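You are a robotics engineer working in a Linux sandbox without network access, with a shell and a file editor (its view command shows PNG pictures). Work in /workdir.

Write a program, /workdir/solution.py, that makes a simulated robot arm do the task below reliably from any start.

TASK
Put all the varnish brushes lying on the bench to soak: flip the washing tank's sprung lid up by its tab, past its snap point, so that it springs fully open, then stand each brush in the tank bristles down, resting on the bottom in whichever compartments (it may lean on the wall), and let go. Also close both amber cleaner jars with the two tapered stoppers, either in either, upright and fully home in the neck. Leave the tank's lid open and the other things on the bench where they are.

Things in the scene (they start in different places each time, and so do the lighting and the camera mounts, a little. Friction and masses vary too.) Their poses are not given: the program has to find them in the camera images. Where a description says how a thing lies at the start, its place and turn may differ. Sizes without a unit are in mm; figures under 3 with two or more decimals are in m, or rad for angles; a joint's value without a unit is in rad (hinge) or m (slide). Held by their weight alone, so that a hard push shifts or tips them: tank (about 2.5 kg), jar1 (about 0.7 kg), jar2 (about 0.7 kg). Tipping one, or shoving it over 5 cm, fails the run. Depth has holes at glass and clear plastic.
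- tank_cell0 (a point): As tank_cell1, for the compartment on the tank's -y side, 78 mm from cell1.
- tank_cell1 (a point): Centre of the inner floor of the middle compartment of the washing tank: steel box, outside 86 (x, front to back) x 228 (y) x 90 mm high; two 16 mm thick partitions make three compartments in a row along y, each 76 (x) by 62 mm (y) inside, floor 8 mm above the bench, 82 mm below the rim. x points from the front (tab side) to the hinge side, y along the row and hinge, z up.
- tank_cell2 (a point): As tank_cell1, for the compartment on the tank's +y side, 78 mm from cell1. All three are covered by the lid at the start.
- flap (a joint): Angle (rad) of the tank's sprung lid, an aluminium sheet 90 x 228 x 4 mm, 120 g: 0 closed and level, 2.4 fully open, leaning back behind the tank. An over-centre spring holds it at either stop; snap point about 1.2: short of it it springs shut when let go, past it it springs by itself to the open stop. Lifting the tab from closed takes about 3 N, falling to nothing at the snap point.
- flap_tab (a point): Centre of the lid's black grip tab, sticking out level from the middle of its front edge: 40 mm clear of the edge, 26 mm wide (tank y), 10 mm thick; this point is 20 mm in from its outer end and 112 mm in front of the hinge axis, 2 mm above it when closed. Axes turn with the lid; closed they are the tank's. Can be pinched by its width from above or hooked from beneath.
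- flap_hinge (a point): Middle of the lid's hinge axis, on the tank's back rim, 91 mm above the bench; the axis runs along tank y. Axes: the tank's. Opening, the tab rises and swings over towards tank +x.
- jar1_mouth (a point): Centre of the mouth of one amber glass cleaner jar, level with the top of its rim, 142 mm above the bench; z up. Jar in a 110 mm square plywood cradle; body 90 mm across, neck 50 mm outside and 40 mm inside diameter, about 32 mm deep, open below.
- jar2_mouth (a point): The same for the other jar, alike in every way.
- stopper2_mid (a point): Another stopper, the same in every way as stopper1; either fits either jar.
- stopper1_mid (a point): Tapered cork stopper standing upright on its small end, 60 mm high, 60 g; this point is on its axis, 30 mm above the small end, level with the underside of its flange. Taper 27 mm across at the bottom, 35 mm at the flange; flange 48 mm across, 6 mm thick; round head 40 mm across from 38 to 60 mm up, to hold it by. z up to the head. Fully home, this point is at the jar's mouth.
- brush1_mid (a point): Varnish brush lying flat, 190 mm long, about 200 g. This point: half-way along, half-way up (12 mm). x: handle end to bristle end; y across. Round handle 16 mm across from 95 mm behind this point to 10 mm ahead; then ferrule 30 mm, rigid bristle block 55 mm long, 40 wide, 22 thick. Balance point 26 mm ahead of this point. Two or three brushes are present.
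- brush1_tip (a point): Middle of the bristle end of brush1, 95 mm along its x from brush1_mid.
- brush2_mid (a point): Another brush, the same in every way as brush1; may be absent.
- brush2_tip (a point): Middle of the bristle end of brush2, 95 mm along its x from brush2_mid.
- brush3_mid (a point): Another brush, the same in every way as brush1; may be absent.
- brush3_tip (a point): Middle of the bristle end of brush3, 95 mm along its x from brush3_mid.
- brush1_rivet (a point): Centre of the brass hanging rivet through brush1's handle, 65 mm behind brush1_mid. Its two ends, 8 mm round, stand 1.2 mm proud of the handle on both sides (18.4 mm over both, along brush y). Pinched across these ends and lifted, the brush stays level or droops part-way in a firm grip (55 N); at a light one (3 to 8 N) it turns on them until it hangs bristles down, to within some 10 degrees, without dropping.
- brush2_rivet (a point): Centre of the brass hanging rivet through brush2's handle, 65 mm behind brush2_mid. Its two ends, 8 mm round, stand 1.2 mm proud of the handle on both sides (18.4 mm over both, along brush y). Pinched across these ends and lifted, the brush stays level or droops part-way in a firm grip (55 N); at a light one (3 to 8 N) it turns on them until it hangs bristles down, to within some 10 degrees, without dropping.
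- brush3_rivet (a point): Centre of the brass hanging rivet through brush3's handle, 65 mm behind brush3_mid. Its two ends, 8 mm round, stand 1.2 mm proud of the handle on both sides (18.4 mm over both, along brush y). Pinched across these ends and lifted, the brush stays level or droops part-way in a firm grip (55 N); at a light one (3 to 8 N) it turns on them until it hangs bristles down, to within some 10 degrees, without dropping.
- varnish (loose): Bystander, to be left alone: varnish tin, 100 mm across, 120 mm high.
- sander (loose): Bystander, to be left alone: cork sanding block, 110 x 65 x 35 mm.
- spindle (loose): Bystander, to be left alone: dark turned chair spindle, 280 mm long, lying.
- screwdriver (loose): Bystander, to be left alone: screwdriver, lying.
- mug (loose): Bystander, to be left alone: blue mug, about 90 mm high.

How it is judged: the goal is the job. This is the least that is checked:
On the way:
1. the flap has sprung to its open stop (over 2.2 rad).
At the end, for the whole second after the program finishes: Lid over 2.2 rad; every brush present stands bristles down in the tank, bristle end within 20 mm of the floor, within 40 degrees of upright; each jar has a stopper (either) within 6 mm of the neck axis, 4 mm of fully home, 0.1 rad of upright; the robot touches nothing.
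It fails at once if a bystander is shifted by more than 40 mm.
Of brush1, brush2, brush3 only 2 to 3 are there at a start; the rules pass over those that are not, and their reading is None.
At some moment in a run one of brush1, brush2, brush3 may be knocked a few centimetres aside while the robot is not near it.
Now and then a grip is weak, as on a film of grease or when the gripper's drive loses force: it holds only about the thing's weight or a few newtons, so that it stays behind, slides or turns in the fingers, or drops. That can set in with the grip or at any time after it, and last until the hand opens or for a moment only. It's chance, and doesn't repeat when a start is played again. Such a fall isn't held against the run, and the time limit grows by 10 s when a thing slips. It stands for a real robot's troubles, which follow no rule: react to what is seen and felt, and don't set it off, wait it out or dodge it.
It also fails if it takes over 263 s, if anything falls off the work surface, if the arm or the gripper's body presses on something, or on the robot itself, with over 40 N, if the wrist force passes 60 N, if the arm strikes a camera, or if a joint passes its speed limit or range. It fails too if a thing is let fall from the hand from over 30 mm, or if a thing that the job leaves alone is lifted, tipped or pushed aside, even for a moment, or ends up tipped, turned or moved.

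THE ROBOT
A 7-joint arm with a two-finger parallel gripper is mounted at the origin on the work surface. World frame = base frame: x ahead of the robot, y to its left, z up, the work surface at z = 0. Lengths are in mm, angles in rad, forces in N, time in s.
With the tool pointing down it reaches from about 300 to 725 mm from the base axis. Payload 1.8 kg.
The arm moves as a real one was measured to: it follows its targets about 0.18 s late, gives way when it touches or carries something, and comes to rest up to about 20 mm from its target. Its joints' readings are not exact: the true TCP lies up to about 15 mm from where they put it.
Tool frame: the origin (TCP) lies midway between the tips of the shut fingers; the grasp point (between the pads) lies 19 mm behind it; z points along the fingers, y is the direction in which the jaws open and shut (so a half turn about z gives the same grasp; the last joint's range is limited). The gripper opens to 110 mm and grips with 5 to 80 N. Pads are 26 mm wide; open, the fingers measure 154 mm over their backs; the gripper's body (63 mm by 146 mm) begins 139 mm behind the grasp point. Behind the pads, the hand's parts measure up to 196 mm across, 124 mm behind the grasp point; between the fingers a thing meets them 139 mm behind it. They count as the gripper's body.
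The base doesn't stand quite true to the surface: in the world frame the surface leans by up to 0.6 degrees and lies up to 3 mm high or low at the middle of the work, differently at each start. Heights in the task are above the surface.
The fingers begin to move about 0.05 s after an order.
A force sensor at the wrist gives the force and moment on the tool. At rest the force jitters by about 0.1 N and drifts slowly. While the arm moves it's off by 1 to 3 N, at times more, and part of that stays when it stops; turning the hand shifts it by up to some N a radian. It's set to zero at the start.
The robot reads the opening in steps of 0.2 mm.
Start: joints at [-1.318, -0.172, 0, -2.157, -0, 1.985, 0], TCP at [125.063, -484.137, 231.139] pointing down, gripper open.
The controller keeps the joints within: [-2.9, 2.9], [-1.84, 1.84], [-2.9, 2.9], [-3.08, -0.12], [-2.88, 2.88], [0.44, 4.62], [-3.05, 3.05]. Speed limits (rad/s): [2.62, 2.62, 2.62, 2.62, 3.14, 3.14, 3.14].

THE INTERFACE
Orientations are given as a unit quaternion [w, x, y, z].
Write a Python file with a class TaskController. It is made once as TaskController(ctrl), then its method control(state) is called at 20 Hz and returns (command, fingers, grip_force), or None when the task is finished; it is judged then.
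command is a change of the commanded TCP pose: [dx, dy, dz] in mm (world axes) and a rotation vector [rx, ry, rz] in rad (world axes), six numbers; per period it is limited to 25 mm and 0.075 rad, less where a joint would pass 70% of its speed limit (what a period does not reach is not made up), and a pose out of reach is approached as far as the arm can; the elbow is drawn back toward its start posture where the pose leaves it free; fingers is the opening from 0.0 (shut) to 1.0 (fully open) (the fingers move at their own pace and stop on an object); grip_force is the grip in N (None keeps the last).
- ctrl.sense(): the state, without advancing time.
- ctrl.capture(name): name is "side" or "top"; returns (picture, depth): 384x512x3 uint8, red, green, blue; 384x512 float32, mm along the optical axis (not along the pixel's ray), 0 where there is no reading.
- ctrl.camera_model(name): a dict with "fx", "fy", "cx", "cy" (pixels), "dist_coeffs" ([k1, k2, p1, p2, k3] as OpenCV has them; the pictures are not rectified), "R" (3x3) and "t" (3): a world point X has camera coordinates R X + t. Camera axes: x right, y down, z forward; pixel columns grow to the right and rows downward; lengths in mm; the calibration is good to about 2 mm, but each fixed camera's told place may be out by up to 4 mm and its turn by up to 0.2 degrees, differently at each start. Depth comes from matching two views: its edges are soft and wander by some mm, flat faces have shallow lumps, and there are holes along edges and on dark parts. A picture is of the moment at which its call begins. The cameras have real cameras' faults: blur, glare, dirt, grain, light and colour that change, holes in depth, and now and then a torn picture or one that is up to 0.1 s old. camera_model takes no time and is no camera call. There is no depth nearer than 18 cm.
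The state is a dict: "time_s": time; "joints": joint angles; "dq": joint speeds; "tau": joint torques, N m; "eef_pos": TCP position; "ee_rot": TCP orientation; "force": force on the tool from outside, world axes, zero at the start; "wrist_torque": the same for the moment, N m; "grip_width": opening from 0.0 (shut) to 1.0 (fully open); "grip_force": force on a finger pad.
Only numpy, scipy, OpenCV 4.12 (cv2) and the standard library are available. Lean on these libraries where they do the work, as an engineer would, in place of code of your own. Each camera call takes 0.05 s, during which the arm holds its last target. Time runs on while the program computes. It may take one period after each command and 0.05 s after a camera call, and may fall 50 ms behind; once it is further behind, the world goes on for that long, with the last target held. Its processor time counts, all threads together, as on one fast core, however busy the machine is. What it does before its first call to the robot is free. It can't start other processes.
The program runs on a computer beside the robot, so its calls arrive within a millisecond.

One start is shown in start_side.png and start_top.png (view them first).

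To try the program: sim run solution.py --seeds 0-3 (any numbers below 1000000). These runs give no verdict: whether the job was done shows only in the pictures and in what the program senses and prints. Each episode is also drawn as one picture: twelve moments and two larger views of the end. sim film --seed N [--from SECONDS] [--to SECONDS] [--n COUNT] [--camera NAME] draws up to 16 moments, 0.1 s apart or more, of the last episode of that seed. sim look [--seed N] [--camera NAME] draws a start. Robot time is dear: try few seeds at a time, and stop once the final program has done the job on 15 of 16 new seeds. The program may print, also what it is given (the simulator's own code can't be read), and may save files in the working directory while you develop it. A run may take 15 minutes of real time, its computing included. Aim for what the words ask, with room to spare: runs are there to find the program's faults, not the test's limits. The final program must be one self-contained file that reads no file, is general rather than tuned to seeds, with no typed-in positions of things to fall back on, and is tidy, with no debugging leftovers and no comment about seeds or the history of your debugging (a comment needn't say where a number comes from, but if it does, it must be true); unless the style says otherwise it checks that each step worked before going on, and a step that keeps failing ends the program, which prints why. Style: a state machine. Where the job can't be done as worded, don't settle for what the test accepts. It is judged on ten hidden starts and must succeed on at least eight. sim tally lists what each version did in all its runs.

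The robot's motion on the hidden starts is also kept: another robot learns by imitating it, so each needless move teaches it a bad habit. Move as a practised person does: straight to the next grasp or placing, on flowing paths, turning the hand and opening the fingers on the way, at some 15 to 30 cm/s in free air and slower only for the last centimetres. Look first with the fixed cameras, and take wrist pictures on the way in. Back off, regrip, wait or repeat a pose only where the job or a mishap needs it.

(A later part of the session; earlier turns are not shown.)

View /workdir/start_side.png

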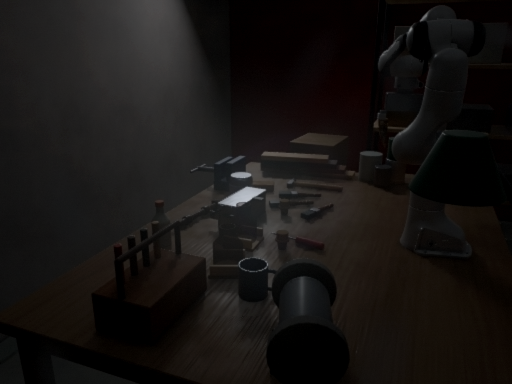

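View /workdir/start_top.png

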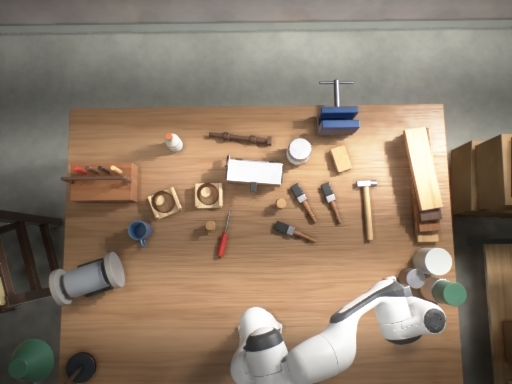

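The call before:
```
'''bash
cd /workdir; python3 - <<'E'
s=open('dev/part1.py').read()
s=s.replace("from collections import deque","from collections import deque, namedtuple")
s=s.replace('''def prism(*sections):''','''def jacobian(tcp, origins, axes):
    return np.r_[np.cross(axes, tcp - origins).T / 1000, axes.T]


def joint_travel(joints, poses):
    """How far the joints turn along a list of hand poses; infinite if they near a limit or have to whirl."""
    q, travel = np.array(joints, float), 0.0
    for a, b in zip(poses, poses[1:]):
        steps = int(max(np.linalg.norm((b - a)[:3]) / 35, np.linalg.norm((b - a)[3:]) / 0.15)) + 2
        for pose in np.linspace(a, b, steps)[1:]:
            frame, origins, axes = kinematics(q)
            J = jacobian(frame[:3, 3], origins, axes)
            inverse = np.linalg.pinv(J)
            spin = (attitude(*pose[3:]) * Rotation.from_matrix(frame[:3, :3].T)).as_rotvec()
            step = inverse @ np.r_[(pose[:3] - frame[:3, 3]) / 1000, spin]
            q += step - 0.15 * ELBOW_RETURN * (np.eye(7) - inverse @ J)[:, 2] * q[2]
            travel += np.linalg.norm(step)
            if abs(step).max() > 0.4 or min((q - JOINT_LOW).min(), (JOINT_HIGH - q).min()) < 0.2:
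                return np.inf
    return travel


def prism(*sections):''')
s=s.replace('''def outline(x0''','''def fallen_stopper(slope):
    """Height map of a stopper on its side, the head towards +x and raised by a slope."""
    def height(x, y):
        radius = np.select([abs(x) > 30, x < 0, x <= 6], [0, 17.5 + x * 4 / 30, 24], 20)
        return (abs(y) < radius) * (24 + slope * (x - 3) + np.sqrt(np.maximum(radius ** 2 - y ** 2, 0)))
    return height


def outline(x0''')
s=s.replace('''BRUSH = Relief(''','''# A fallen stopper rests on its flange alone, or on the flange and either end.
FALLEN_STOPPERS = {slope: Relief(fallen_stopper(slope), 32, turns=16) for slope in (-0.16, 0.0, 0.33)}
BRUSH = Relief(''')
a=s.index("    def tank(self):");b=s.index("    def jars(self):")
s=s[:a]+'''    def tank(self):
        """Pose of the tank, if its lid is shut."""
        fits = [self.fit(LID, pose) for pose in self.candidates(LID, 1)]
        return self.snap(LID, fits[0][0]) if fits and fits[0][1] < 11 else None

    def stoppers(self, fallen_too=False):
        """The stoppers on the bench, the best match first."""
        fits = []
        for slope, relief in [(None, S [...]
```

```text
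seed 1: ran (79.0 s, 2.1 s of it while the program computed)
  peaks (forces smoothed over 0.04 s; joint_speed as a share of its limit): {'wrist_N': 7.64, 'joint_speed': 0.35}
  printed:
    key 400_5975
      0.00 s  found 1 tank, 2 jars, 2 stoppers, 2 brushes
       touch surprise 2.6 [-0.2  1.   0. ]
      7.53 s  lid open
     11.68 s  DBG stopper [-2.6 -3.9 -1.8] load [ 0.9  0.  39.3] v 219
     12.13 s  DBG stopper [-2.6  1.9  1.7] load [ 1.3  0.  40.3] v 126
     13.83 s  DBG depth 28.2 pos [  0.3  -2.4 -28.2] F [ 0.5 -1.6  4.1]
     13.98 s  stopper seated
     14.98 s  DBG home 1 [-2.2  3.6  3.6]
     18.03 s  DBG stopper [-0.9 -1.  -0.3] load [ 1.6  0.  40.3] v 218
     18.48 s  DBG stopper [-0.2  0.9 -0.5] load [ 1.6  0.  40.7] v 145
     20.28 s  DBG depth 29.8 pos [ -0.5  -1.3 -29.8] F [-0.5 -1.1  5.1]
     20.43 s  stopper seated
     20.43 s  DBG room 8 opening 46
     21.33 s  DBG mind 3.1 1.00 1.6
     21.63 s  DBG home 0 [-0.4  2.2  2.5]
     21.83 s  DBG mind 2.8 0.98 4.1
     22.33 s  DBG mind 2.9 1.00 0.4
     22.83 s  DBG mind 3.1 0.99 2.2
     23.33 s  DBG mind 2.7 1.00 1.9
     23.98 s  DBG mind 2.9 1.00 0.3
     24.48 s  DBG mind 2.5 0.57 11.1
     25.48 s  DBG bench at 2.1 F [-2.5  2.4  9.2] xy [-0.2  2.8 -0.9]
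       touch surprise -2.0 [0. 0. 1.]
     25.93 s  DBG brush width 16.9 F [-0.3  1.   0.1]
     27.93 s  DBG swing -0.2559738927376064 w 16.7 z 188 yaw 1.00
     28.38 s  DBG swing -0.23195165843418178 w 19.1 z 204 yaw 1.15
     28.83 s  DBG swing -0.25268979930963764 w 19.1 z 222 yaw 1.29
     29.28 s  DBG swing -0.24221687037965223 w 19.1 z 237 yaw 1.44
     29.73 s  DBG swing -0.25293579075986816 w 19.1 z 254 yaw 1.58
     30.18 s  DBG swing -0.20863581595658798 w 19.1 z 266 yaw 1.73
     30.63 s  DBG swing -0.23611566431757186 w 19.1 z 271 yaw 1.80
     32.48 s  DBG brush tip 9.6 F [-2.4 -2.1 11.5] tilt 0.24
     32.63 s  brush standing
     32.63 s  DBG room 8 opening 46
     33.57 s  DBG mind 2.3 0.99 0.4
     33.67 s  DBG handle 1 42
     34.07 s  DBG mind 2.0 1.00 1.6
     34.57 s  DBG mind 2.4 0.99 0.4
     35.07 s  DBG mind 2.1 0.48 1.6
     36.92 s  DBG bench at 1.0 F [-2.6  1.7  8.5] xy [-0.1  0.1 -2. ]
       touch surprise -1.0 [0. 0. 1.]
     37.37 s  DBG brush width 16.7 F [ 0.4 -0.  -0.9]
     39.37 s  DBG swing 0.08299092536143678 w 16.7 z 190 yaw 1.11
     39.87 s  DBG swing 0.08888456698337734 w 19.1 z 219 yaw 1.39
     40.37 s  DBG swing 0.11131382721232899 w 19.1 z 249 yaw 1.66
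     40.87 s  DBG swing 0.12628243270243833 w 19.1 z 267 yaw 1.80
     42.82 s  DBG brush tip 9.2 F [-1.6 -0.7 17.5] tilt -0.11
     42.97 s  brush standing
     44.12 s  DBG home 0 [-0.2  1.8  1.7]
     44.12 s  DBG home 1 [-2.7  3.2  2.1]
     44.12 s  DBG handle 0 108
     44.12 s  DBG handle 1 4
     44.12 s  finish: 2 of 2 jars closed, 1 of 2 brushes in the tank
     46.97 s  DBG home 0 [0.6 1.5 2.5]
     46.97 s  DBG handle 0 108
     46.97 s  DBG handle 1 3
     46.97 s  DBG handle 2 0
     46.97 s  lid open, 2 jars closed, 1 brushes standing; to pick up: 0 stoppers, 0 brushes
     51.12 s  DBG home 0 [0.3 1.5 2.3]
     51.12 s  DBG home 1 [-2.5  1.5  3.6]
     51.12 s  DBG handle 0 95
     51.12 s  DBG handle 1 6
     51.12 s  DBG handle 2 0
     51.12 s  lid open, 2 jars closed, 1 brushes standing; to pick up: 0 stoppers, 0 brushes
     51.12 s  DBG home 0 [0.7 0.  3.6]
     51.12 s  DBG home 1 [-2.4  2.3  2.9]
     51.12 s  DBG handle 0 103
     51.12 s  finish: 2 of 2 jars closed, 1 of 2 brushes in the tank
     55.61 s  DBG home 0 [0.3 2.3 3.1]
     55.61 s  DBG handle 0 98
     55.61 s  DBG handle 1 5
     55.61 s  DBG handle 2 0
     55.61 s  lid open, 2 jars closed, 1 brushes standing; to pick up: 0 stoppers, 0 brushes
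     59.77 s  DBG home 0 [0.6 1.1 2. ]
     59.77 s  DBG home 1 [-2.4  2.3  3.6]
     59.77 s  DBG handle 0 95
     59.77 s  DBG handle 1 10
     59.77 s  DBG handle 2 2
     59.77 s  lid open, 2 jars closed, 1 brushes standing; to pick up: 0 stoppers, 0 brushes
     59.77 s  DBG home 0 [0.5 1.8 2.7]
     59.77 s  DBG home 1 [-2.4  2.8  2.7]
     59.77 s  DBG handle 0 91
     59.77 s  finish: 2 of 2 jars closed, 1 of 2 brushes in the tank
     64.18 s  DBG home 0 [-0.3  1.4  3.4]
     64.18 s  DBG handle 0 95
     64.18 s  DBG handle 1 6
     64.18 s  DBG handle 2 0
     64.18 s  lid open, 2 jars closed, 1 brushes standing; to pick up: 0 stoppers, 0 brushes
     68.38 s  DBG home 0 [0.4 2.1 1.8]
     68.38 s  DBG home 1 [-2.5  2.4  2.9]
     68.38 s  DBG handle 0 94
     68.38 s  DBG handle 1 7
     68.38 s  DBG handle 2 0
     68.38 s  lid open, 2 jars closed, 1 brushes standing; to pick up: 0 stoppers, 0 brushes
     68.38 s  DBG home 0 [-0.2  1.9  1.8]
     68.38 s  DBG home 1 [-2.6  2.2  3.1]
     68.38 s  DBG handle 0 97
     68.38 s  finish: 2 of 2 jars closed, 1 of 2 brushes in the tank
     72.69 s  DBG home 0 [-0.1  1.7  2.5]
     72.69 s  DBG handle 0 108
     72.69 s  DBG handle 1 4
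     72.69 s  DBG handle 2 1
     72.69 s  lid open, 2 jars closed, 1 brushes standing; to pick up: 0 stoppers, 0 brushes
     76.85 s  DBG home 0 [0.6 1.7 2.5]
     76.85 s  DBG home 1 [-2.3  3.1  4.3]
     76.85 s  DBG handle 0 98
     76.85 s  DBG handle 1 8
     76.85 s  DBG handle 2 0
     76.85 s  lid open, 2 jars closed, 1 brushes standing; to pick up: 0 stoppers, 0 brushes
     76.85 s  DBG home 0 [0.2 0.7 2.4]
     76.85 s  DBG home 1 [-2.3  1.2  3. ]
     76.85 s  DBG handle 0 107
     76.85 s  finish: 2 of 2 jars closed, 1 of 2 brushes in the tank
     76.85 s  giving up: finish keeps failing
seed 2: ran (51.95 s, 1.1 s of it while the program computed)
  peaks (forces smoothed over 0.04 s; joint_speed as a share of its limit): {'wrist_N': 7.34, 'joint_speed': 0.48}
  printed:
    key 39_6035
      0.05 s  found 1 tank, 2 jars, 2 stoppers, 2 brushes
       touch surprise -1.2 [0.2 1.  0. ]
      7.01 s  lid open
     10.76 s  DBG stopper [-0.3 -2.2 -1.2] load [-0.4  0.  40.3] v 218
     11.21 s  DBG stopper [ 0.9 -0.5  1. ] load [-0.7  0.  40.4] v 146
     12.96 s  DBG depth 27.3 pos [  0.1  -0.7 -27.3] F [-1.1 -1.3  5.4]
     13.11 s  stopper seated
     14.01 s  DBG home 0 [0.1 1.4 1.6]
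     17.81 s  the stopper slid in the fingers
     19.66 s  DBG stopper [0.1 1.9 1.3] load [ 0.2  0.  42.5] v 219
     20.11 s  DBG stopper [-0.3 -0.3  0.7] load [ 0.3  0.  42.2] v 112
     20.41 s  DBG stopper [0.3 0.1 0.6] load [ 0.2  0.  42. ] v 0
     20.51 s  DBG stopper [ 0.2  0.3 -1.1] load [ 0.1  0.  41.9] v 0
     20.61 s  DBG stopper [-0.2  0.2  3. ] load [ 0.1  0.  41.9] v 0
     22.61 s  DBG depth 27.8 pos [ -0.9  -0.8 -27.8] F [-2.1 -1.7  7.8]
     22.76 s  stopper seated
     22.76 s  DBG room 8 opening 46
     23.66 s  DBG mind 3.0 1.00 1.0
     23.81 s  DBG home 1 [0.3 4.  4. ]
     24.16 s  DBG mind 3.5 1.00 2.2
     24.66 s  DBG mind 2.6 0.99 0.0
     25.16 s  DBG mind 3.8 1.00 2.1
     25.76 s  DBG mind 4.7 0.74 8.9
     25.76 s  the brush has been moved
     25.76 s  pick_brush: cannot see where the brush went
     29.50 s  DBG home 0 [0.9 0.3 3.1]
     29.50 s  DBG home 1 [0.  0.9 2.4]
     29.50 s  DBG handle 0 0
     29.50 s  DBG handle 1 0
     29.50 s  DBG handle 2 0
     29.50 s  lid open, 2 jars closed, 0 brushes standing; to pick up: 0 stoppers, 2 brushes
     29.50 s  DBG room 8 opening 46
     30.43 s  DBG mind 2.4 1.00 1.4
     30.93 s  DBG mind 3.0 1.00 1.4
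     31.43 s  DBG mind 3.0 1.00 1.7
     31.93 s  DBG mind 2.8 1.00 2.0
     32.42 s  DBG mind 3.0 0.99 1.3
     32.92 s  DBG mind inf 0.00 0.0
     34.17 s  DBG bench at 2.6 F [-2.   2.1  7.1] xy [-0.   1.6 -0.4]
       touch surprise -2.3 [0. 0. 1.]
     34.62 s  DBG brush width 16.2 F [-0.2  0.4  1.5]
     36.62 s  DBG swing -0.19544853473517354 w 16.2 z 190 yaw -0.76
     37.08 s  DBG swing -0.2143359041264624 w 17.6 z 220 yaw -1.19
     37.58 s  DBG swing -0.2117720946053461 w 17.6 z 252 yaw -1.69
     39.77 s  DBG brush tip 11.7 F [-0.1  1.2  8.9] tilt 0.21
     39.92 s  brush standing
     39.92 s  DBG room 8 opening 46
     40.86 s  DBG mind 3.3 1.00 3.3
     41.06 s  DBG handle 1 35
     41.36 s  DBG mind 2.8 1.00 1.8
     41.86 s  DBG mind 3.9 0.78 1.3
     42.36 s  DBG mind inf 0.24 0.0
     43.66 s  DBG bench at 1.6 F [-0.7  1.3  6.1] xy [ 1.1  0.6 -1.4]
       touch surprise -1.6 [0. 0. 1.]
     44.11 s  DBG brush width 16.2 F [0.  0.4 0.4]
     46.11 s  DBG swing -0.2052687418170675 w 16.2 z 199 yaw -2.05
     46.56 s  DBG swing -0.2090151030033311 w 17.6 z 256 yaw -1.94
     47.06 s  DBG swing -0.2644037577127448 w 17.6 z 305 yaw -1.80
     49.11 s  DBG brush tip 12.1 F [-1.1 -0.7 10.6] tilt 0.21
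     49.26 s  brush standing
     50.37 s  DBG home 0 [0.8 1.1 2.5]
     50.37 s  DBG home 1 [0.8 2.  2.5]
     50.37 s  DBG handle 0 36
     50.37 s  DBG handle 1 39
     50.37 s  done: lid open, 2 jars closed, 2 brushes in the tank
seed 3: ran (93.22 s, 2.48 s of it while the program computed)
  peaks (forces smoothed over 0.04 s; joint_speed as a share of its limit): {'wrist_N': 10.33, 'joint_speed': 0.38}
  printed:
    key 258_5800
      0.00 s  found 1 tank, 2 jars, 2 stoppers, 3 brushes
       touch surprise -2.5 [-0.1  1.   0. ]
      7.94 s  lid open
     10.79 s  the stopper slid in the fingers
     10.99 s  seat_stopper: lost hold of the stopper
     14.39 s  DBG handle 0 0
     14.39 s  DBG handle 1 0
     14.39 s  DBG handle 2 0
     14.39 s  lid open, 0 jars closed, 0 brushes standing; to pick up: 2 stoppers, 3 brushes
     20.76 s  DBG stopper [-1.1 -1.5 -2.1] load [ 1.  0. 41.] v 219
     21.21 s  DBG stopper [-0.4  4.2 -2.7] load [ 1.   0.  42.4] v 141
     22.86 s  DBG depth 26.5 pos [ -0.1  -1.7 -26.5] F [-1.5 -2.8  6.4]
     23.01 s  stopper seated
     23.96 s  DBG home 0 [-0.8  1.1  0.6]
     28.46 s  DBG stopper [-4.7 -0.1 -3.1] load [ 3.7  0.  41.3] v 219
     28.91 s  DBG stopper [-1.2 -0.1 -2.8] load [ 3.4  0.  41.3] v 136
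     30.71 s  DBG depth 30.3 pos [ -0.7  -1.6 -30.3] F [-1.3 -2.9 11. ]
     30.86 s  stopper seated
     30.86 s  DBG room 8 opening 46
     31.79 s  DBG mind 2.4 1.00 1.3
     31.99 s  DBG home 1 [0.7 2.  0.8]
     32.29 s  DBG mind 2.4 0.99 2.0
     32.79 s  DBG mind 5.1 1.00 4.8
     33.29 s  DBG mind 4.6 0.99 7.5
     33.79 s  DBG mind 5.2 0.97 8.7
     33.79 s  the brush has been moved
     33.79 s  DBG room 8 opening 46
     35.54 s  DBG bench at 2.6 F [-1.2  0.5  6.9] xy [ 0.   1.  -0.4]
       touch surprise -2.6 [0. 0. 1.]
     36.04 s  DBG brush width 26.8 F [ 0.3  0.1 -0.5]
     36.04 s  pick_brush: missed the rivet (jaws at 26.8 mm)
     39.54 s  DBG home 0 [ 0.6 -0.1 -0.4]
     39.54 s  DBG handle 0 0
     39.54 s  DBG handle 1 0
     39.54 s  DBG handle 2 1
     39.54 s  lid open, 2 jars closed, 0 brushes standing; to pick up: 0 stoppers, 3 brushes
     39.54 s  DBG room 8 opening 46
     40.47 s  DBG mind 2.8 0.99 1.4
     40.97 s  DBG mind 2.4 0.99 1.4
     41.47 s  DBG mind 2.2 1.00 1.3
     41.97 s  DBG mind 2.6 0.99 1.5
     42.47 s  DBG mind 2.1 1.00 1.0
     43.07 s  DBG mind 2.1 0.89 1.5
     44.47 s  DBG bench at 1.1 F [-0.2  2.2  7.1] xy [ 1.7  3.5 -1.9]
       touch surprise -1.0 [0. 0. 1.]
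     44.92 s  DBG brush width 16.2 F [0.5 0.2 0.6]
     45.42 s  pick_brush: lost hold of the brush
     49.62 s  DBG home 0 [ 0.3  1.6 -0.4]
     49.62 s  DBG handle 0 0
     49.62 s  DBG handle 1 0
     49.62 s  DBG handle 2 1
     49.62 s  lid open, 2 jars closed, 0 brushes standing; to pick up: 0 stoppers, 3 brushes
     49.62 s  DBG room 8 opening 46
     50.56 s  DBG mind 1.9 0.99 2.2
     51.06 s  DBG mind 2.2 1.00 2.0
     51.56 s  DBG mind 2.3 1.00 3.2
     52.06 s  DBG mind 2.0 1.00 2.6
     52.56 s  DBG mind 2.6 1.00 1.2
     53.06 s  DBG mind 2.1 1.00 3.0
     53.56 s  DBG mind 2.2 0.71 6.9
     54.76 s  DBG bench at 0.7 F [-1.4  3.1  6.1] xy [ 1.6  3.8 -2.3]
       touch surprise -0.7 [0. 0. 1.]
     55.21 s  DBG brush width 16.2 F [-0.2  0.6  0.3]
     57.21 s  DBG swing -0.21743931451178902 w 16.2 z 187 yaw 1.16
     57.71 s  DBG swing -0.11425958584203807 w 17.6 z 202 yaw 1.23
     58.21 s  DBG swing -0.2047827261061863 w 17.6 z 219 yaw 1.30
     58.71 s  DBG swing -0.1057012422320356 w 17.6 z 233 yaw 1.37
     59.21 s  DBG swing -0.16486848165656667 w 17.6 z 249 yaw 1.44
     59.71 s  DBG swing -0.14622044993282723 w 17.6 z 262 yaw 1.52
     60.21 s  DBG swing -0.18647463713398432 w 17.6 z 272 yaw 1.59
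     60.71 s  DBG swing -0.20093304921072763 w 17.6 z 272 yaw 1.63
     62.51 s  DBG brush tip 12.9 F [-1.1 -1.1  6. ] tilt 0.19
     62.66 s  brush standing
     62.66 s  DBG room 0 opening 46
     63.60 s  DBG mind 3.0 1.00 3.2
     63.85 s  DBG handle 2 51
     64.10 s  DBG mind 2.6 1.00 1.5
     64.60 s  DBG mind 2.2 1.00 0.6
     65.10 s  DBG mind 2.5 0.94 5.1
     66.40 s  DBG bench at 1.1 F [-0.9  1.8  6.3] xy [-0.8  0.3 -1.9]
       touch surprise -1.1 [0. 0. 1.]
     67.00 s  DBG brush width 26.3 F [ 1.1  0.1 -0.1]
     67.00 s  pick_brush: missed the rivet (jaws at 26.3 mm)
     70.50 s  DBG home 0 [ 0.1  1.8 -1. ]
     70.50 s  DBG handle 0 1
     70.50 s  DBG handle 1 5
     70.50 s  DBG handle 2 61
     70.50 s  lid open, 2 jars closed, 1 brushes standing; to pick up: 0 stoppers, 2 brushes
     70.50 s  DBG room 8 opening 31
     71.42 s  DBG mind 2.6 1.00 3.1
     71.92 s  DBG mind 2.3 0.99 1.2
     72.42 s  DBG mind 2.6 0.99 2.0
     72.92 s  DBG mind 2.5 1.00 1.4
     73.42 s  DBG mind 2.4 0.84 2.3
     74.62 s  DBG bench at 0.5 F [-2.3  1.1  8.1] xy [ 0.5  0.7 -2.5]
       touch surprise -0.5 [0. 0. 1.]
     74.97 s  DBG brush width 16.2 F [-0.5  0.1 -0. ]
     77.03 s  DBG swing -0.1535173458972172 w 16.2 z 190 yaw 0.97
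     77.53 s  DBG swing -0.1668120809723765 w 17.6 z 218 yaw 1.15
     78.03 s  DBG swing -0.16363004777259063 w 17.6 z 243 yaw 1.34
     78.53 s  DBG swing -0.16648430715870394 w 17.6 z 267 yaw 1.53
     79.03 s  DBG swing -0.18787095272652352 w 17.6 z 270 yaw 1.63
     80.88 s  DBG brush tip 10.6 F [-1.4 -1.   7.3] tilt 0.17
     81.03 s  brush standing
     81.03 s  DBG room 8 opening 46
     81.97 s  DBG mind 2.7 1.00 4.1
     82.17 s  DBG handle 1 40
     82.47 s  DBG mind 2.4 1.00 2.8
     83.03 s  DBG mind 2.4 0.96 6.1
     84.42 s  DBG bench at 1.6 F [-0.9  1.6  3.5] xy [-1.2 -0.3 -1.4]
       touch surprise -1.6 [0. 0. 1.]
     84.88 s  DBG brush width 16.2 F [-0.3  1.   0.4]
     86.88 s  DBG swing -0.1712906326339101 w 16.2 z 198 yaw 1.71
     87.33 s  DBG swing -0.18854263151496053 w 17.6 z 220 yaw 1.69
     87.78 s  DBG swing -0.17549358590720182 w 17.6 z 240 yaw 1.66
     88.28 s  DBG swing -0.16315443136584423 w 17.6 z 261 yaw 1.63
     90.33 s  DBG brush tip 11.8 F [-2.6 -1.2 10. ] tilt 0.18
     90.47 s  brush standing
     91.67 s  DBG home 0 [ 0.5  0.2 -1. ]
     91.67 s  DBG home 1 [0.8 0.9 2.1]
     91.67 s  DBG handle 0 42
     91.67 s  DBG handle 1 47
     91.67 s  DBG handle 2 61
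     91.67 s  done: lid open, 2 jars closed, 3 brushes in the tank
seed 4: ran (58.99 s, 0.89 s of it while the program computed)
  peaks (forces smoothed over 0.04 s; joint_speed as a share of its limit): {'wrist_N': 6.91, 'joint_speed': 0.4}
  printed:
    key 239_6028
      0.00 s  found 1 tank, 2 jars, 2 stoppers, 3 brushes
       touch surprise -1.1 [0.2 1.  0. ]
      7.65 s  lid open
     11.50 s  DBG stopper [-1.5 -0.5 -5.7] load [ 1.1  0.  40.7] v 218
     11.95 s  DBG stopper [ 1.1  1.  -2.7] load [ 0.6  0.  41.1] v 155
     13.70 s  DBG depth 29.9 pos [  0.7  -2.1 -29.9] F [ 0.9 -1.8  4.1]
     13.85 s  stopper seated
     14.75 s  DBG home 1 [0.2 4.3 1.7]
     20.30 s  DBG stopper [-5.2  1.2 -0.3] load [ 3.2  0.  41.6] v 220
     20.75 s  DBG stopper [-0.7  0.8 -2.7] load [ 2.8  0.  41.7] v 129
     22.45 s  DBG depth 29.5 pos [  0.9  -3.7 -29.5] F [-0.9 -1.7  4.6]
     22.60 s  stopper seated
     22.60 s  DBG room 8 opening 46
     23.50 s  DBG mind 2.5 0.99 5.3
     23.80 s  DBG home 0 [0.8 0.1 3.3]
     24.00 s  DBG mind 2.1 1.00 2.6
     24.50 s  DBG mind 2.2 1.00 3.6
     25.00 s  DBG mind 2.6 1.00 1.7
     25.55 s  DBG mind 2.5 1.00 1.8
     26.05 s  DBG mind 2.5 0.73 5.2
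     27.05 s  DBG bench at 3.1 F [-3.9  1.2  7.8] xy [0.2 1.3 0.1]
       touch surprise -3.1 [0. 0. 1.]
     27.50 s  DBG brush width 16.9 F [-0.5 -0.1 -0.4]
     29.50 s  DBG swing -0.11943297749296627 w 16.2 z 192 yaw 1.43
     29.95 s  DBG swing -0.12853954332362327 w 17.6 z 220 yaw 1.42
     30.40 s  DBG swing -0.15796008392214045 w 17.6 z 249 yaw 1.40
     30.85 s  DBG swing -0.11299822779754498 w 17.6 z 277 yaw 1.39
     31.30 s  DBG swing -0.14014975860491513 w 17.6 z 292 yaw 1.37
     31.75 s  DBG swing -0.023153673300177237 w 17.6 z 282 yaw 1.35
     33.80 s  DBG brush tip 11.9 F [-0.8 -0.5  5. ] tilt 0.11
     33.95 s  brush standing
     33.95 s  DBG room 8 opening 46
     34.86 s  DBG mind 2.5 1.00 1.0
     35.11 s  DBG handle 2 54
     35.36 s  DBG mind 2.4 0.99 2.5
     35.86 s  DBG mind 2.2 1.00 1.1
     36.36 s  DBG mind 2.3 0.99 2.7
     36.86 s  DBG mind 2.4 0.48 1.2
     38.56 s  DBG bench at 0.6 F [-0.3  1.9  6.6] xy [ 1.2  1.  -2.4]
       touch surprise -0.6 [0. 0. 1.]
     39.01 s  DBG brush width 16.2 F [0.7 0.1 0.5]
     41.06 s  DBG swing 0.17253977901402445 w 16.2 z 193 yaw 1.03
     41.56 s  DBG swing 0.16553126084534128 w 17.6 z 227 yaw 1.14
     42.06 s  DBG swing 0.16382419127908376 w 17.6 z 256 yaw 1.26
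     42.56 s  DBG swing 0.16154738896770965 w 17.6 z 276 yaw 1.35
     44.56 s  DBG brush tip 11.3 F [-1.5 -1.   6.6] tilt -0.16
     44.71 s  brush standing
     44.71 s  DBG room 8 opening 46
     45.65 s  DBG mind 2.3 1.00 0.8
     45.85 s  DBG handle 1 51
     46.15 s  DBG mind 3.1 1.00 1.3
     46.65 s  DBG mind 2.5 0.99 0.9
     47.15 s  DBG mind 2.6 1.00 1.6
     47.65 s  DBG mind 2.3 0.99 1.7
     48.15 s  DBG mind 2.4 0.77 2.6
     49.35 s  DBG bench at 0.8 F [0.4 1.4 5.3] xy [ 2.5  3.3 -2.2]
       touch surprise -0.8 [0. 0. 1.]
     49.80 s  DBG brush width 16.2 F [0.5 0.  0.5]
     51.85 s  DBG swing -0.154127419340252 w 16.2 z 189 yaw 0.33
     52.35 s  DBG swing -0.1610256257287757 w 17.6 z 205 yaw 0.55
     52.85 s  DBG swing -0.14761036671478017 w 17.6 z 223 yaw 0.78
     53.35 s  DBG swing -0.16316818480814782 w 17.6 z 239 yaw 1.00
     53.85 s  DBG swing -0.20182916595845612 w 17.6 z 253 yaw 1.23
     54.35 s  DBG swing -0.1499445158938273 w 17.6 z 271 yaw 1.35
     56.20 s  DBG brush tip 10.0 F [-2.7 -1.7 11.3] tilt 0.16
     56.35 s  brush standing
     57.48 s  DBG home 0 [ 0.3 -0.1  4.1]
     57.48 s  DBG home 1 [-0.5  1.8  0.7]
     57.48 s  DBG handle 0 48
     57.48 s  DBG handle 1 48
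     57.48 s  DBG handle 2 61
     57.48 s  done: lid open, 2 jars closed, 3 brushes in the tank
seed 1 drawn, picture: /workdir/pics/film_22_1.png
seed 2 drawn, picture: /workdir/pics/film_22_2.png
seed 3 drawn, picture: /workdir/pics/film_22_3.png
seed 4 drawn, picture: /workdir/pics/film_22_4.png
4 run

real	7m38.696s
user	0m0.034s
sys	0m0.015s
```

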